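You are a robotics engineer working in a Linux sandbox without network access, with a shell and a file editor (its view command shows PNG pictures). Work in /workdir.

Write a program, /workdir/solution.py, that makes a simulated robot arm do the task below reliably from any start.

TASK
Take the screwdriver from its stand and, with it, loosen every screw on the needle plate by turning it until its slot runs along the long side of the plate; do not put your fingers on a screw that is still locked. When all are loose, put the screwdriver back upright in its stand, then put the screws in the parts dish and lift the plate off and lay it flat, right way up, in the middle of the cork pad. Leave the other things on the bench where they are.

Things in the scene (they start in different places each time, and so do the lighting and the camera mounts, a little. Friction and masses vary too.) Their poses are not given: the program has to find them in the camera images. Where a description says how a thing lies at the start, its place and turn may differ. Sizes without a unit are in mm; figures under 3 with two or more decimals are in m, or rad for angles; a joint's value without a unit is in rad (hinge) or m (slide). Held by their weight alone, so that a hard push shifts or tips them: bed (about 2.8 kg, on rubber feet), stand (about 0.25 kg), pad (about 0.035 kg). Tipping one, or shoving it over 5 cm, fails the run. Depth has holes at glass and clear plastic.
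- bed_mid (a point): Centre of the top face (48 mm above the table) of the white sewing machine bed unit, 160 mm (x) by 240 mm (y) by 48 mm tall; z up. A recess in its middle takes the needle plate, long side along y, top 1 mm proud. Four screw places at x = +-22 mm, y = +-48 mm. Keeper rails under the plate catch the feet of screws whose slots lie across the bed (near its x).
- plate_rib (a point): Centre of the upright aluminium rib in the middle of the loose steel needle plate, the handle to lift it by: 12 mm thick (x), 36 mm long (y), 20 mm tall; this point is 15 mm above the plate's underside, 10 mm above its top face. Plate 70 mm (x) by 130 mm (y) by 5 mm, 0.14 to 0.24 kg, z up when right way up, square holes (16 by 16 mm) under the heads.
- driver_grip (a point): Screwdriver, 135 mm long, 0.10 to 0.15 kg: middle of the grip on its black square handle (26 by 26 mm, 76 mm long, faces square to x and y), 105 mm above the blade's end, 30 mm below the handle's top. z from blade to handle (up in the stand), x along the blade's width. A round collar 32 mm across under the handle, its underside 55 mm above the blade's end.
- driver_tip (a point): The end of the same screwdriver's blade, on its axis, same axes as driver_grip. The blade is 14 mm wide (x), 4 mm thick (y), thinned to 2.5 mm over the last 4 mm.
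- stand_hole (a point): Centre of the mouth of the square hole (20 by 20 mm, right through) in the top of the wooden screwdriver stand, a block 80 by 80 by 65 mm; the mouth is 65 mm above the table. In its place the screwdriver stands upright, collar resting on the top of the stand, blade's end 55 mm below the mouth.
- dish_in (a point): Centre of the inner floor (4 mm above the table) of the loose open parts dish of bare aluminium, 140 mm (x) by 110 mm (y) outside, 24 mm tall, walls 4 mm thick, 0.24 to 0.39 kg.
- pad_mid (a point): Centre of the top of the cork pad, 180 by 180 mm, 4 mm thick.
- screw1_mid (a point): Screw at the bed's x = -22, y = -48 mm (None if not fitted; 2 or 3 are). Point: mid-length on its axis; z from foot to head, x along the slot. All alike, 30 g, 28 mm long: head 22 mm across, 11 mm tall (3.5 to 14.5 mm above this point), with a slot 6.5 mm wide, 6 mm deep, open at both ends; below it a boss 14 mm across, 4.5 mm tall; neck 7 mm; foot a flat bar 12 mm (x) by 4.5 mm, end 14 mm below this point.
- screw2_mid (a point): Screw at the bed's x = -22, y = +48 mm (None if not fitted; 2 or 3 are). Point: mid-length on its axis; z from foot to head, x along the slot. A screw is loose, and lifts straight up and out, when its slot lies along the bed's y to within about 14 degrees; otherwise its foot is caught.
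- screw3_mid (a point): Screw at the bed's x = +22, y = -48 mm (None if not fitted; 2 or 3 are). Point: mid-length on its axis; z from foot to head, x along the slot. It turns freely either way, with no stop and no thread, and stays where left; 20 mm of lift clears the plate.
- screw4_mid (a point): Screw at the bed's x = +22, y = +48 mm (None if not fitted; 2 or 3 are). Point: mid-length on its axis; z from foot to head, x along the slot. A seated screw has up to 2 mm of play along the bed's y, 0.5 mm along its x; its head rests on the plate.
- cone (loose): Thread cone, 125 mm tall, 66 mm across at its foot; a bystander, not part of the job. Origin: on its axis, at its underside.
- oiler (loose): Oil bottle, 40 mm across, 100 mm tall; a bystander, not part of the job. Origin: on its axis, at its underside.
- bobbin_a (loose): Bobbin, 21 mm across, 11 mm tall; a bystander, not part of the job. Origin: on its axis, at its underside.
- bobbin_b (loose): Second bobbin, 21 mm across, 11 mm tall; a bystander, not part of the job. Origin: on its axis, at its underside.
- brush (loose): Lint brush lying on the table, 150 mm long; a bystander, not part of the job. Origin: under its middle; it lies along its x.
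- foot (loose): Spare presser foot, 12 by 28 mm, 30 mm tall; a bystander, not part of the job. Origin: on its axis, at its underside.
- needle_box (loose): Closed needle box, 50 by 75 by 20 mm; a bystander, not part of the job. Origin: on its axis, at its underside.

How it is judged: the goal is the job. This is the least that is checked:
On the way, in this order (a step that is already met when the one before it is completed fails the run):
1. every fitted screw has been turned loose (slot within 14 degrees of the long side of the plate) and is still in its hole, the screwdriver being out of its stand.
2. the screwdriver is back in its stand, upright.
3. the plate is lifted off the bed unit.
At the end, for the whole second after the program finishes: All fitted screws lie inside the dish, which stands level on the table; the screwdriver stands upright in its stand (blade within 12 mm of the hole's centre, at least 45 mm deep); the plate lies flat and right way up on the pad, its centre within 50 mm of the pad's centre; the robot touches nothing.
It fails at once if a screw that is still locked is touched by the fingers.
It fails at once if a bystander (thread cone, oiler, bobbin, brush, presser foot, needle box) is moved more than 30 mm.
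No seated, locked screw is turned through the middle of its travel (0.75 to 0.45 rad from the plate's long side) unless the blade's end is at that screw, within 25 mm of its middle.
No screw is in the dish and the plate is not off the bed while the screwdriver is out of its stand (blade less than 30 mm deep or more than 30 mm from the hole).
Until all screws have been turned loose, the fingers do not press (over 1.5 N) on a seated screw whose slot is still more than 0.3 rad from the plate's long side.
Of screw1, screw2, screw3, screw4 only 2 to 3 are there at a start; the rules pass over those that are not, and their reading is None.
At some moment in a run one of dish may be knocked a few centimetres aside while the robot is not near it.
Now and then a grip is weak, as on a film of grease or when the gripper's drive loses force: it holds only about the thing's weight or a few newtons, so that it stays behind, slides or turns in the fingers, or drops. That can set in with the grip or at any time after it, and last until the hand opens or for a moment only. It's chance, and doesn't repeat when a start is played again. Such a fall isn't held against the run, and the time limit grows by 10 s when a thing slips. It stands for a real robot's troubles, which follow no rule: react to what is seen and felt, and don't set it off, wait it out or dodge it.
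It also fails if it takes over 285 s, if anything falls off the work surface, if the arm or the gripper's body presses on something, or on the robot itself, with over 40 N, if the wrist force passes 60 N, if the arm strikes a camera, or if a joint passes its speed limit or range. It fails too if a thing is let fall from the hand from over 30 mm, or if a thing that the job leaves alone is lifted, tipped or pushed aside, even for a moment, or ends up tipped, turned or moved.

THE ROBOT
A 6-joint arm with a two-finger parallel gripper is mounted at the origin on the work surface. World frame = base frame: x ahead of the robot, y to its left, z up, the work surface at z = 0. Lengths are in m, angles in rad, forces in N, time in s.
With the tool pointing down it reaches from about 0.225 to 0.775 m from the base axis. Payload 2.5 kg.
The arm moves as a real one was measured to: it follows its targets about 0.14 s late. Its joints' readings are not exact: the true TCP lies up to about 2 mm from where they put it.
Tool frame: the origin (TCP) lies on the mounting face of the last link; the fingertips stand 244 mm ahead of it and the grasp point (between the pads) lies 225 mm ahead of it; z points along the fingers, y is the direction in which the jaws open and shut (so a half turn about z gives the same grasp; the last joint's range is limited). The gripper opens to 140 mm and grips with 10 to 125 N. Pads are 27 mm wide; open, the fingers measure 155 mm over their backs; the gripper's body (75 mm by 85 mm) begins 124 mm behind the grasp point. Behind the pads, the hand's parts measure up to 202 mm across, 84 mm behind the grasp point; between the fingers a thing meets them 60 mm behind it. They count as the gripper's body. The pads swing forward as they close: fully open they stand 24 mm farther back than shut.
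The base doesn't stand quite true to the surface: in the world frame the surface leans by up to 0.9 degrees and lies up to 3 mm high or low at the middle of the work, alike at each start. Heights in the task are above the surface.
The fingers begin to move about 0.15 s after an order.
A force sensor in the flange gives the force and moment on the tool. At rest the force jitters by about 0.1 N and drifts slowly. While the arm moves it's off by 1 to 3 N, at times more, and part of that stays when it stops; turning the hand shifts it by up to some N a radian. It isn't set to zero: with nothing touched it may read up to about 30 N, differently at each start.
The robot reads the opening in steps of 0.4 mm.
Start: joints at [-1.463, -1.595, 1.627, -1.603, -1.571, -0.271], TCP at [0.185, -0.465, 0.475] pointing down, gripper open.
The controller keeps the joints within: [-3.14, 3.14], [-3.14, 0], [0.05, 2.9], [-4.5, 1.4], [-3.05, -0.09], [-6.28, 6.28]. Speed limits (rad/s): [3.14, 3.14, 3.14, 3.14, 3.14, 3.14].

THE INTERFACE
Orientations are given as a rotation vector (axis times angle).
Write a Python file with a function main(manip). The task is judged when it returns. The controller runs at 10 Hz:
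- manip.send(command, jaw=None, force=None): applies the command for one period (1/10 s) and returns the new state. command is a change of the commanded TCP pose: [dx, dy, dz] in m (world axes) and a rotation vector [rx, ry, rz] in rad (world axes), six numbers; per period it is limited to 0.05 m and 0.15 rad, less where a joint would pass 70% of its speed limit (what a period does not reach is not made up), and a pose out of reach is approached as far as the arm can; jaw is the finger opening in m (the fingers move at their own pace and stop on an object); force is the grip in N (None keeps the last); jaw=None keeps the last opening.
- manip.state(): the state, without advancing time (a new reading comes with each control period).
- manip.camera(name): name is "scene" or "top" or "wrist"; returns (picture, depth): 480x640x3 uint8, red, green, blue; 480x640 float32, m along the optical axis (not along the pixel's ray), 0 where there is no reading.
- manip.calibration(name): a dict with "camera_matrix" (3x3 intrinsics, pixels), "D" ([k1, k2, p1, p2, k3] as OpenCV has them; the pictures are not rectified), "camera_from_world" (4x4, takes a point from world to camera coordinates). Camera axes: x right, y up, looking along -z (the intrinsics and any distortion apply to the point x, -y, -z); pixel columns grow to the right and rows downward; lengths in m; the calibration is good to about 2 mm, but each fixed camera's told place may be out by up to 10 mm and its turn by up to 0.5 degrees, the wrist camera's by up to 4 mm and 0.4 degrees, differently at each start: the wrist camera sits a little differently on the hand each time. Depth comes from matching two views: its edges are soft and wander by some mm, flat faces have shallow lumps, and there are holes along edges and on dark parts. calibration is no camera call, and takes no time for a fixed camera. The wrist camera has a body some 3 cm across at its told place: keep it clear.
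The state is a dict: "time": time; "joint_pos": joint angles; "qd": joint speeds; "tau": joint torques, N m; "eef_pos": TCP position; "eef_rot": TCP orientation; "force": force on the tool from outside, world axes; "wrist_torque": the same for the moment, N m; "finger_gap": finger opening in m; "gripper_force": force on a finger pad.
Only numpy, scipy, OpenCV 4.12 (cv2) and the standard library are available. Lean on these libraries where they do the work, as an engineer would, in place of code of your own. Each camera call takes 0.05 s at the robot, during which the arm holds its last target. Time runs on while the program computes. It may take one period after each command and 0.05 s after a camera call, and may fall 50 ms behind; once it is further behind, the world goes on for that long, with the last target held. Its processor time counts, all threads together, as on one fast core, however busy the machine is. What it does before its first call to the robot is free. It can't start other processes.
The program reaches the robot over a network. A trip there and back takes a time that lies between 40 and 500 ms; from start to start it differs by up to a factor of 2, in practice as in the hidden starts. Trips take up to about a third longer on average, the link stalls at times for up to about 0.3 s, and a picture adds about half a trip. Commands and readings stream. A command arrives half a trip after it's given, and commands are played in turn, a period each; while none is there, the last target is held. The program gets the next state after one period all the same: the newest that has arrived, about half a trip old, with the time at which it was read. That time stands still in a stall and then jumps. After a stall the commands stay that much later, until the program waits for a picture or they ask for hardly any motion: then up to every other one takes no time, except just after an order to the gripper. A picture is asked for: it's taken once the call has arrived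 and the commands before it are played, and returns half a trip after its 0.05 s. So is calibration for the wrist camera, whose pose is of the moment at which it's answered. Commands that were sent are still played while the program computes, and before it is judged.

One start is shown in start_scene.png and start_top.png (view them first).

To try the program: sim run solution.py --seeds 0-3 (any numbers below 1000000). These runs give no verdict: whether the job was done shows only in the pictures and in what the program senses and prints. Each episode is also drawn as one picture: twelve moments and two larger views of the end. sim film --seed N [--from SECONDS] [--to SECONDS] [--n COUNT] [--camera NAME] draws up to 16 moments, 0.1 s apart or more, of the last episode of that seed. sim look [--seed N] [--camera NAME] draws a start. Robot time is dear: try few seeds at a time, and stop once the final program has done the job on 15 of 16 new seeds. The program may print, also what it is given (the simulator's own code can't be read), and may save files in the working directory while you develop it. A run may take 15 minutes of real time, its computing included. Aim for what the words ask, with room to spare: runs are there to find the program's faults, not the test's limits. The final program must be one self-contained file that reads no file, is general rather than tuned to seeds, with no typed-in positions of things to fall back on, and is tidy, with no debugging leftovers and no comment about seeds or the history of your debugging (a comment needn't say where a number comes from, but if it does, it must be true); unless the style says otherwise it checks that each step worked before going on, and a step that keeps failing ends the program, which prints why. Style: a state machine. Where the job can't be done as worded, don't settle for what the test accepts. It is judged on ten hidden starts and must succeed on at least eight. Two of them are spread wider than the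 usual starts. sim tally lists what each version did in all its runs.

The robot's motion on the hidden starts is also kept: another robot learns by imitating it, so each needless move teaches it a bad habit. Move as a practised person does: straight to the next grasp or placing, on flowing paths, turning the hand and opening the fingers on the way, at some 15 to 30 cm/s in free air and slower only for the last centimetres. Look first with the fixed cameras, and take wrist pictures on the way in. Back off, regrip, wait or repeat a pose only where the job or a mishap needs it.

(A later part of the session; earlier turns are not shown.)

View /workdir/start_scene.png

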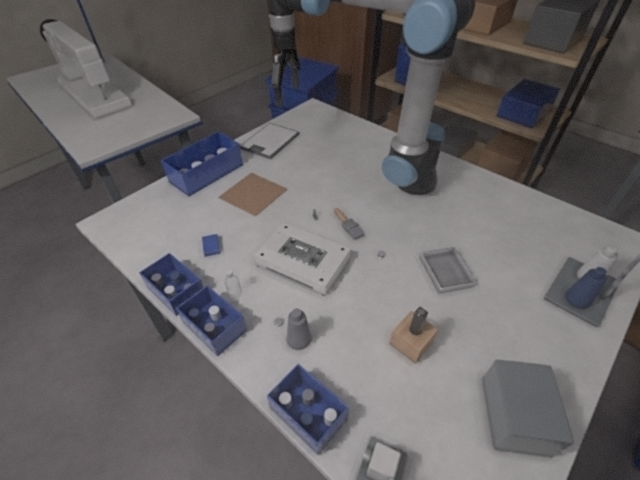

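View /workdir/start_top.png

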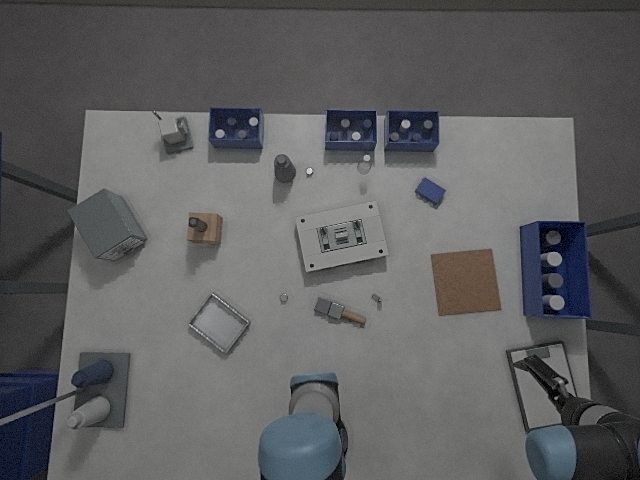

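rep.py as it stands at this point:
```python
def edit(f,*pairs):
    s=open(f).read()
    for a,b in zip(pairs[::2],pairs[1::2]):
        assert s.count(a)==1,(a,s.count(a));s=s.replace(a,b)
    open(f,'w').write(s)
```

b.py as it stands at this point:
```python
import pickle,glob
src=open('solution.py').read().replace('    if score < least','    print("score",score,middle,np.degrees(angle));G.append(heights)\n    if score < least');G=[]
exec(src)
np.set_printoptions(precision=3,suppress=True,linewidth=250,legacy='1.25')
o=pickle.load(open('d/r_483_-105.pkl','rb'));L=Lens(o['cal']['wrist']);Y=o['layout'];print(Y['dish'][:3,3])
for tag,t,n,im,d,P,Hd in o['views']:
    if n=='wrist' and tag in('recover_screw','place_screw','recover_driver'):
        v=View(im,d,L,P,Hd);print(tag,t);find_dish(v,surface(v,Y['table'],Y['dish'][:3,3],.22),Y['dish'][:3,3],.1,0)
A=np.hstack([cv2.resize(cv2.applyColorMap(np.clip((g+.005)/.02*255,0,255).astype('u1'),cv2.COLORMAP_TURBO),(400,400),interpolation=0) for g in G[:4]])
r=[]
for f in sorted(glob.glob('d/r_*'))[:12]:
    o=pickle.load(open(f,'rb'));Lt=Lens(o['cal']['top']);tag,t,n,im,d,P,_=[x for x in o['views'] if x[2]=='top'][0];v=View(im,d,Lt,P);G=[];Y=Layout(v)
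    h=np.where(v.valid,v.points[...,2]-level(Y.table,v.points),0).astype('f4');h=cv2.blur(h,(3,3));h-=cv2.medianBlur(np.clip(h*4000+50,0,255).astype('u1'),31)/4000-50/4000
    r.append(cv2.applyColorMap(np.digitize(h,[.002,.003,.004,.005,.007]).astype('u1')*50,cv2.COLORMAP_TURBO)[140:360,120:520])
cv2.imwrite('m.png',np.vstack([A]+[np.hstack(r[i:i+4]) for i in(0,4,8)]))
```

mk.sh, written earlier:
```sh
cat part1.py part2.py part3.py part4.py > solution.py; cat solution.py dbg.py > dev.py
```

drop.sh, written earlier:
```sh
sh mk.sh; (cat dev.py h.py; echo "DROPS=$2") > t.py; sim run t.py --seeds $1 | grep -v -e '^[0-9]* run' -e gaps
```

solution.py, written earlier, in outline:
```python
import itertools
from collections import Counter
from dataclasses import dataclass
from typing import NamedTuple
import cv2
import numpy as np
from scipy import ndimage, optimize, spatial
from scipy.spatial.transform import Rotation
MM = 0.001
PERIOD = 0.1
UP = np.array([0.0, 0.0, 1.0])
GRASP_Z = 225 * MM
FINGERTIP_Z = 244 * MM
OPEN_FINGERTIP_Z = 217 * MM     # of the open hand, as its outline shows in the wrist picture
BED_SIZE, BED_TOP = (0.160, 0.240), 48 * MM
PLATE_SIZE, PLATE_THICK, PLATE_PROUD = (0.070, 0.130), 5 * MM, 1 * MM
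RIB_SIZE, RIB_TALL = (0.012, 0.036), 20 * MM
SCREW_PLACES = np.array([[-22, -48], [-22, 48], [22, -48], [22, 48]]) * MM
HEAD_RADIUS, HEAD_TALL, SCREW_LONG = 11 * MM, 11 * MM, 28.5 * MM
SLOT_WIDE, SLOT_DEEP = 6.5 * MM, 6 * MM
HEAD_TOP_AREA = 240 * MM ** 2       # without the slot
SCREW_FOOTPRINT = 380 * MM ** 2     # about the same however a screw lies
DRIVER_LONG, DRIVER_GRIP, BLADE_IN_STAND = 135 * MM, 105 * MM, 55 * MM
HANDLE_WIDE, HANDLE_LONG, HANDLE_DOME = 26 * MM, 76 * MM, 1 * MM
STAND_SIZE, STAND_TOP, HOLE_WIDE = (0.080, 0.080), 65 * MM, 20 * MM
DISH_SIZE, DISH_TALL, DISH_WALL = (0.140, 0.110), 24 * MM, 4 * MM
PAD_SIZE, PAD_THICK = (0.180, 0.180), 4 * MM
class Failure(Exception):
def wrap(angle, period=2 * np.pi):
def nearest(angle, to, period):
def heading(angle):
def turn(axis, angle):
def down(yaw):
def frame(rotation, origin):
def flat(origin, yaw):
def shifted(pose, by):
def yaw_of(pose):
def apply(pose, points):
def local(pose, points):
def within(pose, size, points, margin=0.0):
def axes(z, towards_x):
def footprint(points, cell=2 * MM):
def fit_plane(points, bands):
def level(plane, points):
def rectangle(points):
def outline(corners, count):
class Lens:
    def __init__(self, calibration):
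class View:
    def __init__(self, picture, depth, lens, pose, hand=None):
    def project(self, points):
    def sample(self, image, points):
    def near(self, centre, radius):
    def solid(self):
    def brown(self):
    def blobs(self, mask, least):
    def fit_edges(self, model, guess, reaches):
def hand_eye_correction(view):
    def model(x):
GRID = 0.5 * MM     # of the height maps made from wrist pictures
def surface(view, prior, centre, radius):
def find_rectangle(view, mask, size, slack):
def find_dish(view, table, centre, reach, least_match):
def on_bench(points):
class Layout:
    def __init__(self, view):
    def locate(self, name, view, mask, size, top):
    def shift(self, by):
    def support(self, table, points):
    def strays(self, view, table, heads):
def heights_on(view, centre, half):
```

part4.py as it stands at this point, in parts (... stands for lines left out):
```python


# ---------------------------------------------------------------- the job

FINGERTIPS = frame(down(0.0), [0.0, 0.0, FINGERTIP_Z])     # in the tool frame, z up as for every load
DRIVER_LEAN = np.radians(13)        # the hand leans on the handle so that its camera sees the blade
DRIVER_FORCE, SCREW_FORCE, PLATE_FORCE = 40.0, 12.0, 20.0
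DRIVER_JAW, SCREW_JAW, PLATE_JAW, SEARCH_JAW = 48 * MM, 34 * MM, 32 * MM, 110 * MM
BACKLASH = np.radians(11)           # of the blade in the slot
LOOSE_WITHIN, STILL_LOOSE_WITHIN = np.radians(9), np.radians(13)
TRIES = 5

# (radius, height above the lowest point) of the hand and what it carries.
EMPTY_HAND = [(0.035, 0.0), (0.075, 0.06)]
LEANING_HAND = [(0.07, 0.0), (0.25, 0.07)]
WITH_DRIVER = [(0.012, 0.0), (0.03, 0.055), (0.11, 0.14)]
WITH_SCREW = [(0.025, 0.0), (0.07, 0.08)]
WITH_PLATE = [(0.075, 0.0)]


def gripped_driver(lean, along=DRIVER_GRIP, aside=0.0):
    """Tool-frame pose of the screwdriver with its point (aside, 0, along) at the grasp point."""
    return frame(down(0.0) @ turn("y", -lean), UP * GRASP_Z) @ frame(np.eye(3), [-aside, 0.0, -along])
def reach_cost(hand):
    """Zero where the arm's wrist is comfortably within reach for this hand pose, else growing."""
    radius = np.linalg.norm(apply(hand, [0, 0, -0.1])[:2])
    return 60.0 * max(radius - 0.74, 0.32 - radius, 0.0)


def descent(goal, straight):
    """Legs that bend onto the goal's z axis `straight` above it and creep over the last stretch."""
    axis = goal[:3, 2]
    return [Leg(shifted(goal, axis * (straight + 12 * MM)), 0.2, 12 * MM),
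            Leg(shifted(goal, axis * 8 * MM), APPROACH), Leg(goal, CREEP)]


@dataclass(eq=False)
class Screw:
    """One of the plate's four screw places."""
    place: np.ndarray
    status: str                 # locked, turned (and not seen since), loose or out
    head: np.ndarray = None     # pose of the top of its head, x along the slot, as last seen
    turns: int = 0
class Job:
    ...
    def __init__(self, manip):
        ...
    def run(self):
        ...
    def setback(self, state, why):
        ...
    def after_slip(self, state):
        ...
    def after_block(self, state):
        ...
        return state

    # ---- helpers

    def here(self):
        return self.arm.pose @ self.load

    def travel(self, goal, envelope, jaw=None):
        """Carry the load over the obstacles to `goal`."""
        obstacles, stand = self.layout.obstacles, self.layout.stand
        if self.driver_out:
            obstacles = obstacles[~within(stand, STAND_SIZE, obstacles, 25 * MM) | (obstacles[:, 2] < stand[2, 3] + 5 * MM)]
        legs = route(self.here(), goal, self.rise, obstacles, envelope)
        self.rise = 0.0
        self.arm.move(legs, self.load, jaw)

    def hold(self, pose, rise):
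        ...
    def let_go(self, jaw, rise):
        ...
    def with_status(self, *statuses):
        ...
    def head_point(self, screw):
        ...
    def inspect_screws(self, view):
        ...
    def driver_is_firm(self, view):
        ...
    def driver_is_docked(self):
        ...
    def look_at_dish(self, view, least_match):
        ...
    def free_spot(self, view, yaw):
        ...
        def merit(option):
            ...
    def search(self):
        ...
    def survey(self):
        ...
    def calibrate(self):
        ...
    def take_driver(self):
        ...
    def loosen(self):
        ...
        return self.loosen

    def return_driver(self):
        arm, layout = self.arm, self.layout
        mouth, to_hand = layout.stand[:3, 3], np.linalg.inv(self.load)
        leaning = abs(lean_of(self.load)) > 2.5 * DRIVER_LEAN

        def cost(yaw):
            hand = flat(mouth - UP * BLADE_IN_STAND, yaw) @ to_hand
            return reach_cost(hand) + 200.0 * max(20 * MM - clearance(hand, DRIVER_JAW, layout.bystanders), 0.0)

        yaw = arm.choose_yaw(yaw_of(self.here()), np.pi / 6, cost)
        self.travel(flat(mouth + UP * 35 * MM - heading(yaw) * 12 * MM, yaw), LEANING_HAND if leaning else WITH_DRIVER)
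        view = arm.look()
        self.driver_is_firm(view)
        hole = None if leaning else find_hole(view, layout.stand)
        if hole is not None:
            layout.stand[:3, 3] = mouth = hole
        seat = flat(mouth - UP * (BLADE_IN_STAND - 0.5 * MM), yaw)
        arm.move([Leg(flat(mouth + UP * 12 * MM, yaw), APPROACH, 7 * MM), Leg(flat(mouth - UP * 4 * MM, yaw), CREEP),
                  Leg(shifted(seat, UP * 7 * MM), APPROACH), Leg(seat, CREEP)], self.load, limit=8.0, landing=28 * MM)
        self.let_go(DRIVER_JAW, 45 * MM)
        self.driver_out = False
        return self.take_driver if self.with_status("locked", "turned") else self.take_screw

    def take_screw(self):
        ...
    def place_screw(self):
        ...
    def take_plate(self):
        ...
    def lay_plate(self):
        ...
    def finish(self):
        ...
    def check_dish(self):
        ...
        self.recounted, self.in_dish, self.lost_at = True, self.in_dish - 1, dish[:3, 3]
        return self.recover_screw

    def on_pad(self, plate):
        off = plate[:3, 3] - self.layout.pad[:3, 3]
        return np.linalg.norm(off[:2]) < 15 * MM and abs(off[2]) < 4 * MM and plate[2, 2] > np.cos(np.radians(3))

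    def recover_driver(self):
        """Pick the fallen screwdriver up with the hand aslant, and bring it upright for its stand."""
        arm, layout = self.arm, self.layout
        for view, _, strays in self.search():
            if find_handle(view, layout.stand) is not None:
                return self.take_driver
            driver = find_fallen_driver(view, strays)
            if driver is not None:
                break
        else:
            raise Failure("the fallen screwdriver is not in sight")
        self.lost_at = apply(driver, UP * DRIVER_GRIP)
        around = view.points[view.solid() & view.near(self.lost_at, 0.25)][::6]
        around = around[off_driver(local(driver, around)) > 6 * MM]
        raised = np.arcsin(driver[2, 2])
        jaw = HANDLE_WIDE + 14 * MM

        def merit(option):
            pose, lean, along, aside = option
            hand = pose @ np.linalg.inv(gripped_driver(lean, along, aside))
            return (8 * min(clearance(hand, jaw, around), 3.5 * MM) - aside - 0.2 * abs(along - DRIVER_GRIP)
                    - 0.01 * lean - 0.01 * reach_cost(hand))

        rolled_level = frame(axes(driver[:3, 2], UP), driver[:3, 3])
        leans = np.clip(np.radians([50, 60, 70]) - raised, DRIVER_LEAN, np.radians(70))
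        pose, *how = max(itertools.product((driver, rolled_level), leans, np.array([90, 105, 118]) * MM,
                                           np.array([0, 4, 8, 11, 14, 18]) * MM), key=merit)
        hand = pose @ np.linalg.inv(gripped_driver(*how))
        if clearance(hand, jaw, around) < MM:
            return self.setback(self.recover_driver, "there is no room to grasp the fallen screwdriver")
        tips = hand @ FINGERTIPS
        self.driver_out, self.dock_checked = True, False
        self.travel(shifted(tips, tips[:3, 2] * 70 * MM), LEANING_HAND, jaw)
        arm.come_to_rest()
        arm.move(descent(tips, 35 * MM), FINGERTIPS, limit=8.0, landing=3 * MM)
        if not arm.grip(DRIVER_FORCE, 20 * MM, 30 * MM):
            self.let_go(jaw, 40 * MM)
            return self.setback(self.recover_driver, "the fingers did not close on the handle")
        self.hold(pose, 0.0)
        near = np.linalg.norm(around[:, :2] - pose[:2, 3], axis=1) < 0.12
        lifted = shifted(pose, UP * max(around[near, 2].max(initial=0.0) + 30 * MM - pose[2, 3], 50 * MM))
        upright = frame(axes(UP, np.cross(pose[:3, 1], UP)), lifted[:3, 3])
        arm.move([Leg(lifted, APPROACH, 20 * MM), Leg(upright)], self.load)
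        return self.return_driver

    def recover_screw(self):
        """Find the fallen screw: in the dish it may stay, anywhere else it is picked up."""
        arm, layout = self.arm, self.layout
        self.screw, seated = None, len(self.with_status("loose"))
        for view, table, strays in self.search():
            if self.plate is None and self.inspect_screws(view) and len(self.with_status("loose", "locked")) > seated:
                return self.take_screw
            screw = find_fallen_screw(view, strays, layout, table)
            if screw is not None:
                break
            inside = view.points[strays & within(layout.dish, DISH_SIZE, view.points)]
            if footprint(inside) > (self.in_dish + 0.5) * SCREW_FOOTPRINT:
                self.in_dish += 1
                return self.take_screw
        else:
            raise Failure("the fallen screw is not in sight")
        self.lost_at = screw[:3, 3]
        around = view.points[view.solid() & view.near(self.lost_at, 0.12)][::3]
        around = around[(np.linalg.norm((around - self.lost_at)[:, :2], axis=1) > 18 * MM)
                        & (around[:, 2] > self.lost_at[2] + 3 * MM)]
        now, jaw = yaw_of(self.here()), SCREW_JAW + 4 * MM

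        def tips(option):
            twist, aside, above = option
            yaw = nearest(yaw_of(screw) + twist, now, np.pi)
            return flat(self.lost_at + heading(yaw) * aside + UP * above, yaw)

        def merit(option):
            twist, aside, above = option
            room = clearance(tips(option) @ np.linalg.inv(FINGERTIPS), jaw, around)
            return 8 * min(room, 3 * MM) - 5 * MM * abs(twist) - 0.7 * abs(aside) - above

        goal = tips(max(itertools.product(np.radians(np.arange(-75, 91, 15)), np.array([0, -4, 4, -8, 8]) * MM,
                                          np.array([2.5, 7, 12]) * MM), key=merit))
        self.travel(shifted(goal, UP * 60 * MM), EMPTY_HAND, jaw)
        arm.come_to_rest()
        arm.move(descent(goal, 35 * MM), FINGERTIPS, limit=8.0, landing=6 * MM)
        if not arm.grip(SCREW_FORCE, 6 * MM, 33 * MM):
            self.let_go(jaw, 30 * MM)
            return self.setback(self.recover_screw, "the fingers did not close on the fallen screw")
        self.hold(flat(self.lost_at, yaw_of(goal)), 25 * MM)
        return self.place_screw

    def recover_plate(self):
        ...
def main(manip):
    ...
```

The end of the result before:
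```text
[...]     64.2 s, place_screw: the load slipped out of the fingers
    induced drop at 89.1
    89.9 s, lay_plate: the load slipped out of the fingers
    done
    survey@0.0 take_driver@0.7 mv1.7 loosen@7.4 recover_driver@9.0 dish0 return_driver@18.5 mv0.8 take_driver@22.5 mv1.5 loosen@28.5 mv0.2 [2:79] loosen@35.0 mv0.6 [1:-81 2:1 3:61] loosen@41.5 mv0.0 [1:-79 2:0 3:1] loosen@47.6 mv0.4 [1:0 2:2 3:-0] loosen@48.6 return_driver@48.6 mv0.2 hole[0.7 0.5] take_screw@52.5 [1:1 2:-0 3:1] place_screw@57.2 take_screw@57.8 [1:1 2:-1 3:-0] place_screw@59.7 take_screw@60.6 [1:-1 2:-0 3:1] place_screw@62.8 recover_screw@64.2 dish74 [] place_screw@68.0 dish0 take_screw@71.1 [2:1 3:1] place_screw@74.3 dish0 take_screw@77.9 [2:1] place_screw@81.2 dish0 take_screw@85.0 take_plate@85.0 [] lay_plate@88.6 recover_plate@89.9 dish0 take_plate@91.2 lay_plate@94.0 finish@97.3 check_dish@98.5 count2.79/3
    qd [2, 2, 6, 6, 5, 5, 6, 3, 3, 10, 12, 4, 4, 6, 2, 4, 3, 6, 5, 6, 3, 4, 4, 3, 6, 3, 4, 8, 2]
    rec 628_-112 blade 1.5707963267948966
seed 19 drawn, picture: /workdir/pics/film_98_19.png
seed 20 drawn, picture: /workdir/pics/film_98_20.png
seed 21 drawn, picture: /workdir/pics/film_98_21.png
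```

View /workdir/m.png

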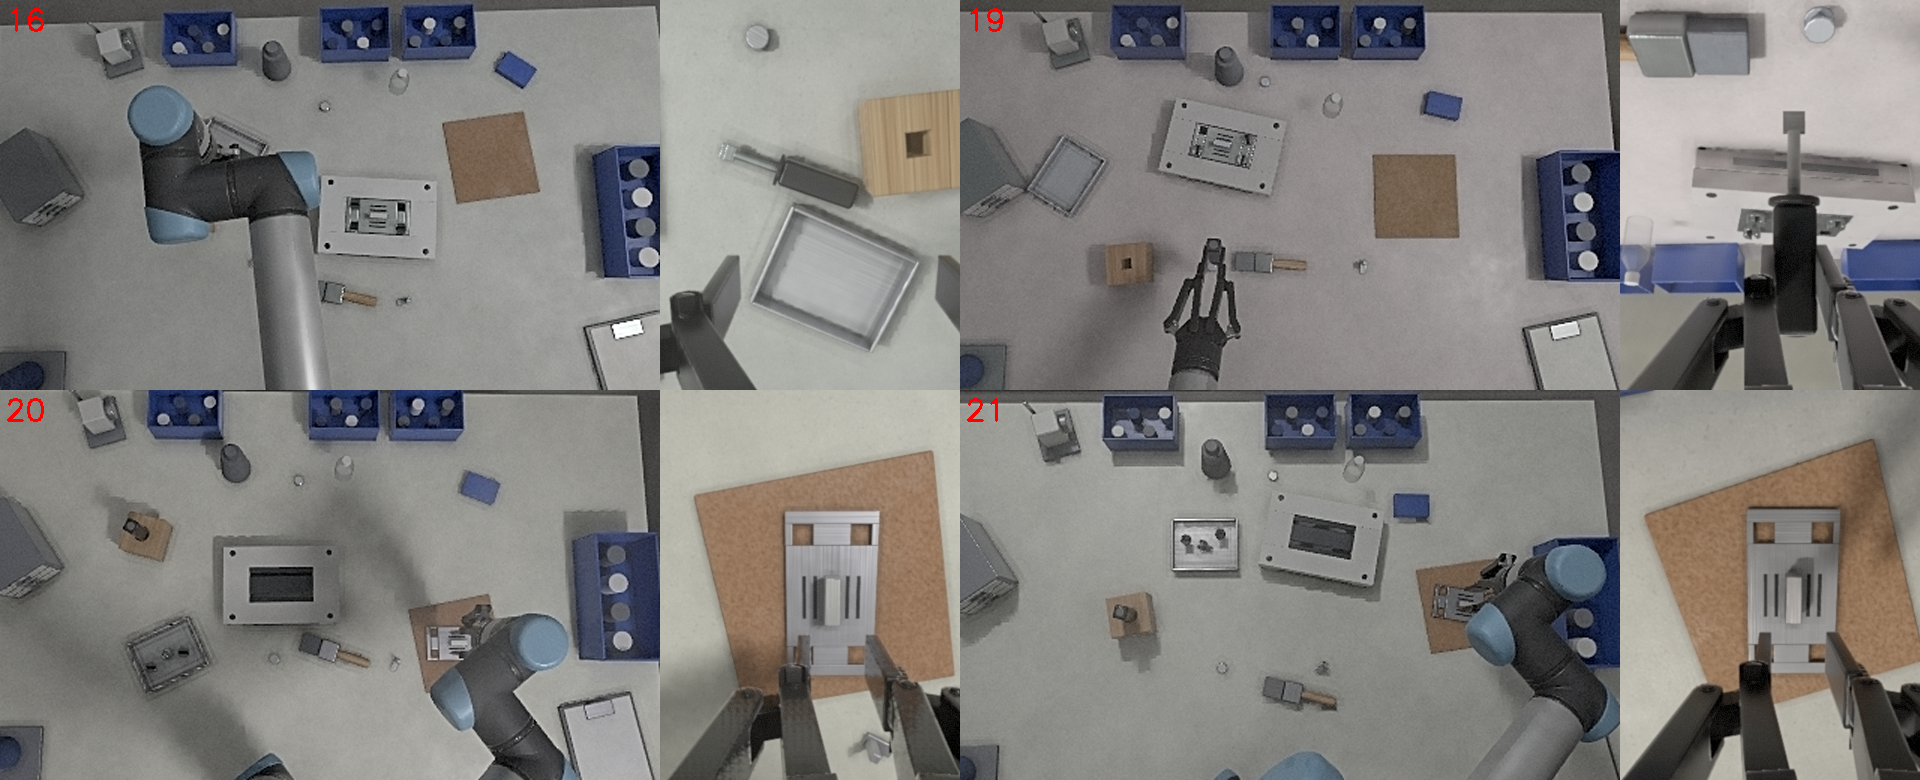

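```bash
cd /workdir; cp d/r_483_-105.pkl keep16.pkl; python3 - <<'E'
from rep import edit
s=open('part4.py').read()
a=s.index('    def recover_driver');b=s.index('    def recover_screw')
s=s[:a]+'''    def recover_driver(self):
        """Pick the fallen screwdriver up with the hand aslant, so that it can be stood upright again."""
        arm, layout = self.arm, self.layout
        for view, _, strays in self.search():
            if find_handle(view, layout.stand) is not None:
                return self.take_driver
            driver = find_fallen_driver(view, strays)
            if driver is not None:
                break
        else:
            raise Failure("the fallen screwdriver is not in sight")
        self.lost_at = apply(driver, UP * DRIVER_GRIP)
        around = thinned(view.points[view.solid() & view.near(self.lost_at, 0.22)], self.lost_at)
        around = around[off_driver(local(driver, around)) > 6 * MM]
        driver, hand, room = plan_driver_grasp(driver, around)
        if room < -MM:
            return self.setback(self.recover_driver, "there is no room to grasp the fallen screwdriver")
        tips = hand @ FINGERTIPS
        self.driver_out, self.dock_checked = True, False
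        self.travel(shifted(tips, tips[:3, 2] * 70 * MM), LEANING_HAND, TIGHT_JAW)
        arm.come_to_rest()
        arm.move(descent(tips, 35 * MM), FINGERTIPS, limit=8.0, landing=4 * MM)
        if not arm.grip(DRIVER_FORCE, 20 * MM, 30 * MM):
            self.let_go(TIGHT_JAW, 40 * MM)
            return self.setback(self.recover_driver, "the fingers did not close on the handle")
        self.hold(driver, 0.0)
        near = np.linalg.norm(around[:, :2] - driver[:2, 3], axis=1) < 0.12
        lifted = shifted(driver, UP * max(around[near, 2].max(initial=0.0) + 30 * MM - driver[2, 3], 50 * MM))
        hand_vertical = frame(down(yaw_of(hand)) @ self.load[:3, :3], lifted[:3, 3])
        arm.move([Leg(lifted, APPROACH, 20 * MM), Leg(hand_vertical)], self.load)
        return self.return_driver

'''+s[b:]
a=s.index('        self.lost_at = screw[:3, 3]');b=s.index('        self.travel(shifted(goal, UP * 60')
s=s[:a]+'''        self.lost_at = screw[:3, 3]
        around = thinned(view.points[view.solid() & view.near(self.lost_at, 0.12)], self.lost_at)
        goal = plan_screw_grasp(screw, around, yaw_of(self.here()))
'''+s[b:].replace('EMPTY_HAND, jaw)','EMPTY_HAND, TIGHT_JAW)').replace('let_go(jaw, 30','let_go(TIGHT_JAW, 30')
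s=s.replace('''@dataclass(eq=False)''','''def thinned(points, centre):
    """One point per cell; the cells are fine near `centre` and coarse elsewhere."""
    cell = np.where(np.linalg.norm(points - centre, axis=1) < 0.06, 2.5 * MM, 8 * MM)[:, None]
    return points[np.unique(np.c_[np.floor(points / cell), cell], axis=0, return_index=True)[1]].astype(float)


def plan_driver_grasp(driver, around):
    """For a fallen screwdriver: its pose as gripped, the hand's pose, and the room that this leaves."""
    raised = np.arcsin(np.clip(driver[2, 2], -1, 1))
    leans = np.clip(np.radians([50, 62, 75]) - raised, DRIVER_LEAN, np.radians(75))
    rolls = (driver, frame(axes(driver[:3, 2], UP + 0.1 * driver[:3, 0]), driver[:3, 3]))
    options = []
    for pose, lean, along in itertools.product(rolls, leans, np.array([78, 90, 105, 118]) * MM):
        for aside in np.array([0, 5, 9, 12, 15, 19]) * MM:
            hand = pose @ np.linalg.inv(gripped_driver(lean, along, aside))
            room = clearance(hand, TIGHT_JAW, around)
            merit = (8 * min(room, 3 * MM) - aside - 0.2 * abs(along - DRIVER_GRIP)
                     - 0.02 * lean - 0.005 * reach_cost(hand))
            options.append((merit, pose, hand, room))
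            if room > 3 * MM:
                break
    return max(options, key=lambda option: option[0])[1:]


def plan_screw_grasp(screw, around, yaw_now):
    """Fingertip pose for a fallen screw: low down and across its head, as far as there is room."""
    ground = screw[:3, 3]
    around = around[(np.linalg.norm((around - ground)[:, :2], axis=1) > 18 * MM) & (around[:, 2] > ground[2] + 3 * MM)]
    options = []
    for twist, aside, above in itertools.product(np.radians(np.arange(-75, 91, 15)),
                                                 np.array([0, -4, 4, -8, 8]) * MM, np.array([2.5, 7, 12]) * MM):
        yaw = nearest(yaw_of(screw) + twist, yaw_now, np.pi)
        tips = flat(ground + heading(yaw) * aside + UP * above, yaw)
        room = clearance(tips @ np.linalg.inv(FINGERTIPS), TIGHT_JAW, around)
        options.append((8 * min(room, 3 * MM) - 5 * MM * abs(twist) - 0.7 * abs(aside) - above, tips))
    return max(options, key=lambda option: option[0])[1]


@dataclass(eq=False)''')
open('part4.py','w').write(s)
edit('part4.py','DRIVER_JAW, SCREW_JAW, PLATE_JAW, SEARCH_JAW = 48 * MM, 34 * MM, 32 * MM, 110 * MM','DRIVER_JAW, SCREW_JAW, PLATE_JAW = 48 * MM, 34 * MM, 32 * MM\nTIGHT_JAW, SEARCH_JAW = 35 * MM, 110 * MM       # for picking up, and for looking for, what has fallen',
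'''    radius = np.linalg.norm(apply(hand, [0, 0, -0.1])[:2])
    return 60.0 * max(radius - 0.74, 0.32 - radius, 0.0)''','''    x, y, _ = apply(hand, [0, 0, -0.1])
    radius = np.hypot(x, y)
    arm_plane = np.arctan2(y, x) - np.arcsin(min(WRIST_OFFSET / radius, 1.0))
    sideways = abs(hand[:3, 2] @ heading(arm_plane + np.pi / 2))     # 1 at the wrist's singularity
    return 60.0 * max(radius - 0.74, 0.32 - radius, 0.0) + 12.0 * max(sideways - 0.7, 0.0)''',
'TRIES = 5\n','WRIST_OFFSET = 0.133                # of the wrist from the plane of the arm\nTRIES = 5\n',
'WITH_SCREW = [','WITH_SLANTED_DRIVER = [(0.14, 0.0)]\nWITH_SCREW = [',
'''        obstacles, stand = self.layout.obstacles, self.layout.stand
        if self.driver_out:
            obstacles = obstacles[~within(stand, STAND_SIZE, obstacles, 25 * MM) | (obstacles[:, 2] < stand[2, 3] + 5 * MM)]
        legs = route(self.here(), goal, self.rise, obstacles, envelope)
''','''        legs = route(self.here(), goal, self.rise, self.obstacles(), envelope)
''',
'''    def travel(''','''    def obstacles(self):
        """What stands on the bench, without the screwdriver while that is out."""
        points, stand = self.layout.obstacles, self.layout.stand
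        handle = within(stand, STAND_SIZE, points, 25 * MM) & (points[:, 2] > stand[2, 3] + 5 * MM)
        return points[~handle] if self.driver_out else points

    def travel(''',
'''
        def cost(yaw):''','''        obstacles = self.obstacles()

        def cost(yaw):''',
'DRIVER_JAW, layout.bystanders), 0.0)','DRIVER_JAW, obstacles), 0.0)','200.0 * max(20 * MM','200.0 * max(15 * MM',
'''        self.travel(flat(mouth + UP * 35 * MM - heading(yaw) * 12 * MM, yaw), LEANING_HAND if leaning else WITH_DRIVER)
''','''        hover = flat(mouth + UP * 35 * MM - heading(yaw) * 12 * MM, yaw)
        if self.here()[2, 2] < np.cos(np.radians(25)):
            self.travel(frame(down(yaw) @ self.load[:3, :3], hover[:3, 3]), WITH_SLANTED_DRIVER)
        self.travel(hover, LEANING_HAND if leaning else WITH_DRIVER)
''')
E
sh mk.sh; cat > b.py <<'E'
import pickle,time
from solution import *
o=pickle.load(open('keep16.pkl','rb'));L=Lens(o['cal']['wrist']);Y=Layout.__new__(Layout);Y.__dict__=o['layout']
for tag,t,n,im,d,P,Hd in o['views'][-2:]:
    t=time.time();v=View(im,d,L,P,Hd);tb=surface(v,Y.table,Y.dish[:3,3],.3);dr=find_fallen_driver(v,Y.strays(v,tb,[]));c=apply(dr,UP*.105);t1=time.time()
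    ar=thinned(v.points[v.solid()&v.near(c,.22)],c);ar=ar[off_driver(local(dr,ar))>.006];p,h,r=plan_driver_grasp(dr,ar);g=np.linalg.inv(h)@p;print(r,np.degrees(lean_of(g)),local(g,[0,0,.225]),len(ar),t1-t,time.time()-t1)
E
python3 b.py; sh drop.sh 19 "[('loosen',9)]";sh drop.sh 16 "[('return_driver',7)]"; sh drop.sh 22-25 "[('loosen',5),('loosen',60),('return_driver',4)]"
```

```text
0.0031564387318080422 75.0 [1.90000000e-02 5.36321257e-17 1.05000000e-01] 5199 0.15787196159362793 0.20901036262512207
8.613169230183709e-05 75.0 [9.00000000e-03 9.68887166e-19 7.80000000e-02] 5176 0.15984082221984863 0.20883512496948242
seed 19: ran (87.62 s, 1.17 s of it while the program computed)
  peaks (forces smoothed over 0.04 s; joint_speed as a share of its limit): {'wrist_N': 7.21, 'joint_speed': 0.47}
  printed:
    induced drop at 8.6
    9.4 s, loosen: the load slipped out of the fingers
    done
    survey@0.0 take_driver@0.6 mv2.3 loosen@7.8 recover_driver@9.4 dish0 return_driver@17.4 mv0.8 take_driver@22.9 mv0.5 loosen@29.8 mv0.1 [0:84 1:-85 2:-69] loosen@36.1 mv0.2 [0:85 1:3] loosen@42.2 mv0.2 [0:-1 1:4 2:-65] loosen@48.2 mv0.4 [0:-2 2:2] loosen@49.2 return_driver@49.2 mv0.1 hole[-1.  0.] take_screw@53.1 [0:1 1:1 2:3] place_screw@57.0 dish58 take_screw@60.7 [0:1 2:3] place_screw@64.4 dish4 take_screw@68.7 [2:1] place_screw@72.4 dish0 take_screw@77.1 take_plate@77.1 [] lay_plate@81.0 finish@84.7 check_dish@85.9 count4.19/3
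    qd [2, 2, 6, 7, 6, 7, 9, 6, 4, 12, 10, 3, 5, 6, 2, 3, 15, 6, 4, 5, 8, 5, 8, 3]
    rec 630_104 blade 0.0
seed 19 drawn, picture: /workdir/pics/film_99_19.png
seed 16: ran (32.92 s, 2.98 s of it while the program computed)
  peaks (forces smoothed over 0.04 s; joint_speed as a share of its limit): {'wrist_N': 3.83, 'joint_speed': 0.43}
  printed:
    7.1 s, take_driver: the load slipped out of the fingers
    induced drop at 24.1
    24.8 s, return_driver: the load slipped out of the fingers
    26.1 s, recover_driver: there is no room to grasp the fallen screwdriver
    27.4 s, recover_driver: there is no room to grasp the fallen screwdriver
    28.4 s, recover_driver: there is no room to grasp the fallen screwdriver
    29.3 s, recover_driver: there is no room to grasp the fallen screwdriver
    30.2 s, recover_driver: there is no room to grasp the fallen screwdriver
    31.1 s, recover_driver: there is no room to grasp the fallen screwdriver
    stopped: recover_driver keeps failing: there is no room to grasp the fallen screwdriver
    survey@0.0 take_driver@0.5 take_driver@7.1 mv1.2 loosen@10.3 mv0.2 [0:-79 3:85] loosen@16.6 mv0.6 [0:-3 3:85] loosen@22.5 mv0.9 [0:-3 3:-0] loosen@23.4 return_driver@23.4 recover_driver@24.8 dish6 recover_driver@26.1 dish0 recover_driver@27.4 dish0 recover_driver@28.4 dish0 recover_driver@29.3 dish0 recover_driver@30.2 dish0
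    qd [2, 2, 9, 3, 6, 4, 19, 7, 6, 7, 2, 1, 4, 4]
    rec 483_-105 blade 1.5707963267948966
seed 16 drawn, picture: /workdir/pics/film_100_16.png
seed 22: ran (115.83 s, 1.76 s of it while the program computed)
  peaks (forces smoothed over 0.04 s; joint_speed as a share of its limit): {'wrist_N': 5.66, 'joint_speed': 0.46}
  printed:
    induced drop at 8.2
    9.0 s, loosen: the load slipped out of the fingers
    induced drop at 33.3
    36.6 s, loosen: the screwdriver is not firm in the fingers
    induced drop at 37.0
    37.8 s, return_driver: the load slipped out of the fingers
    done
    survey@0.0 take_driver@0.5 mv2.0 loosen@7.8 recover_driver@9.0 dish0 return_driver@16.6 mv0.8 take_driver@22.0 mv2.1 loosen@27.6 mv0.5 [2:-68] loosen@34.4 mv0.7 [1:-75 2:-15 3:90] return_driver@36.6 recover_driver@37.8 dish0 return_driver@45.1 mv3.3 take_driver@50.8 mv1.2 loosen@56.3 mv0.3 [1:-74 2:-15 3:90] loosen@61.5 mv0.2 [1:-75 2:1 3:89] loosen@67.7 mv0.1 [1:-74 3:3] loosen@73.7 mv0.7 [1:-1 2:1 3:2] loosen@74.8 return_driver@74.8 mv0.6 hole[0.3 1.2] take_screw@78.5 [1:-2 3:2] place_screw@82.9 dish4 take_screw@86.9 [3:1] place_screw@91.0 dish0 take_screw@95.3 [2:4] place_screw@99.8 dish0 take_screw@105.0 take_plate@105.0 [] lay_plate@109.5 finish@113.0 check_dish@114.2 count3.72/3
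    qd [3, 2, 6, 24, 6, 12, 10, 6, 10, 14, 6, 8, 5, 9, 5, 17, 13, 6, 5, 14, 2, 8, 7, 6, 5, 5, 6, 2, 7, 3]
    rec 644_-61 blade 1.5707963267948966
seed 23: stopped at 59.23 s: the force at the wrist passed 60 N (59.23 s, 1.17 s of it while the program computed)
  peaks (forces smoothed over 0.04 s; joint_speed as a share of its limit): {'wrist_N': 62.67, 'joint_speed': 0.48}
  printed:
    induced drop at 8.6
    9.4 s, loosen: the load slipped out of the fingers
    induced drop at 36.7
    induced drop at 44.8
    45.6 s, return_driver: the load slipped out of the fingers
seed 24: stopped at 111.51 s: the program stopped with an error, or used up its computing time (111.51 s, 1.9 s of it while the program computed)
  peaks (forces smoothed over 0.04 s; joint_speed as a share of its limit): {'wrist_N': 10.87, 'joint_speed': 0.54}
  printed:
    Traceback (most recent call last):
      File "/workdir/t.py", line 1532, in main
        pickle.dump(dict(log=R.log,views=R.views,cal={n:manip.calibration(n) for n in ('top','scene','wrist')},layout=J[0].layout.__dict__),open('/workdir/d/r_%s.pkl'%name,'wb'))
        ~~~~~~~~~~~^^^^^^^^^^^^^^^^^^^^^^^^^^^^^^^^^^^^^^^^^^^^^^^^^^^^^^^^^^^^^^^^^^^^^^^^^^^^^^^^^^^^^^^^^^^^^^^^^^^^^^^^^^^^^^^^^^^^^^^^^^^^^^^^^^^^^^^^^^^^^^^^^^^^^^^^^^^^^^^
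    OSError: [Errno 27] File too large
    induced drop at 7.8
    8.6 s, loosen: the load slipped out of the fingers
    induced drop at 34.1
    36.3 s, loosen: the screwdriver is not firm in the fingers
    induced drop at 36.7
    37.5 s, return_driver: the load slipped out of the fingers
    done
    survey@0.0 take_driver@0.6 mv1.3 loosen@7.3 recover_driver@8.6 dish0 return_driver@17.9 mv0.8 take_driver@22.9 mv0.4 loosen@28.2 mv0.2 [1:-86 3:82] loosen@34.0 mv30.4 [1:-7] return_driver@36.3 recover_driver@37.5 dish0 dish65 dish4 return_driver@51.3 mv4.0 take_driver@56.8 mv2.0 loosen@62.2 mv0.5 [2:68 3:82] loosen@68.3 mv0.2 [1:-8 2:69 3:-5] loosen@74.0 mv0.3 [2:1] loosen@75.1 return_driver@75.1 mv0.5 hole[ 0.5 -0.9] take_screw@78.9 [1:-7 2:-0 3:-5] place_screw@82.8 dish4 take_screw@86.5 [2:1 3:-5] place_screw@89.9 dish0 take_screw@94.0 [2:0] place_screw@97.6 dish0 take_screw@102.3 take_plate@102.3 [] lay_plate@106.3 finish@109.9 check_dish@111.1 count3.57/3
    qd [2, 2, 4, 7, 4, 8, 17, 5, 6, 12, 6, 13, 7, 19, 8, 5, 7, 12, 3, 5, 1, 2, 7, 6, 3, 3, 4, 4, 3, 8, 4]
    rec 581_48 blade 0.0
seed 25: ran (107.97 s, 1.77 s of it while the program computed)
  peaks (forces smoothed over 0.04 s; joint_speed as a share of its limit): {'wrist_N': 5.23, 'joint_speed': 0.4}
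  printed:
    induced drop at 8.4
    9.2 s, loosen: the load slipped out of the fingers
    induced drop at 36.5
    induced drop at 54.4
    55.2 s, return_driver: the load slipped out of the fingers
    done
    survey@0.0 take_driver@0.7 mv0.4 loosen@8.0 recover_driver@9.2 dish0 return_driver@18.2 mv2.2 take_driver@23.5 mv0.6 loosen@30.7 mv0.2 [2:85] loosen@37.0 mv1.7 [1:-87 2:-4 3:-88] loosen@45.2 mv0.4 [1:-85 2:-3 3:2] loosen@53.0 mv0.3 [1:-1 2:-3 3:3] loosen@54.0 return_driver@54.0 recover_driver@55.2 dish0 return_driver@63.1 mv2.8 take_screw@69.6 [1:-2 2:-2 3:2] place_screw@75.5 dish0 take_screw@79.6 [2:-0 3:3] place_screw@83.5 dish0 take_screw@88.0 [2:-3] place_screw@92.2 dish0 take_screw@97.4 take_plate@97.4 [] lay_plate@101.5 finish@105.0 check_dish@106.2 count3.09/3
    qd [2, 2, 7, 6, 5, 3, 6, 6, 5, 11, 8, 9, 7, 35, 2, 5, 4, 4, 7, 6, 4, 4, 6, 4, 9, 4]
    rec 588_-92 blade 1.5707963267948966
seed 22 drawn, picture: /workdir/pics/film_104_22.png
seed 23 drawn, picture: /workdir/pics/film_104_23.png
seed 24 drawn, picture: /workdir/pics/film_104_24.png
seed 25 drawn, picture: /workdir/pics/film_104_25.png
```

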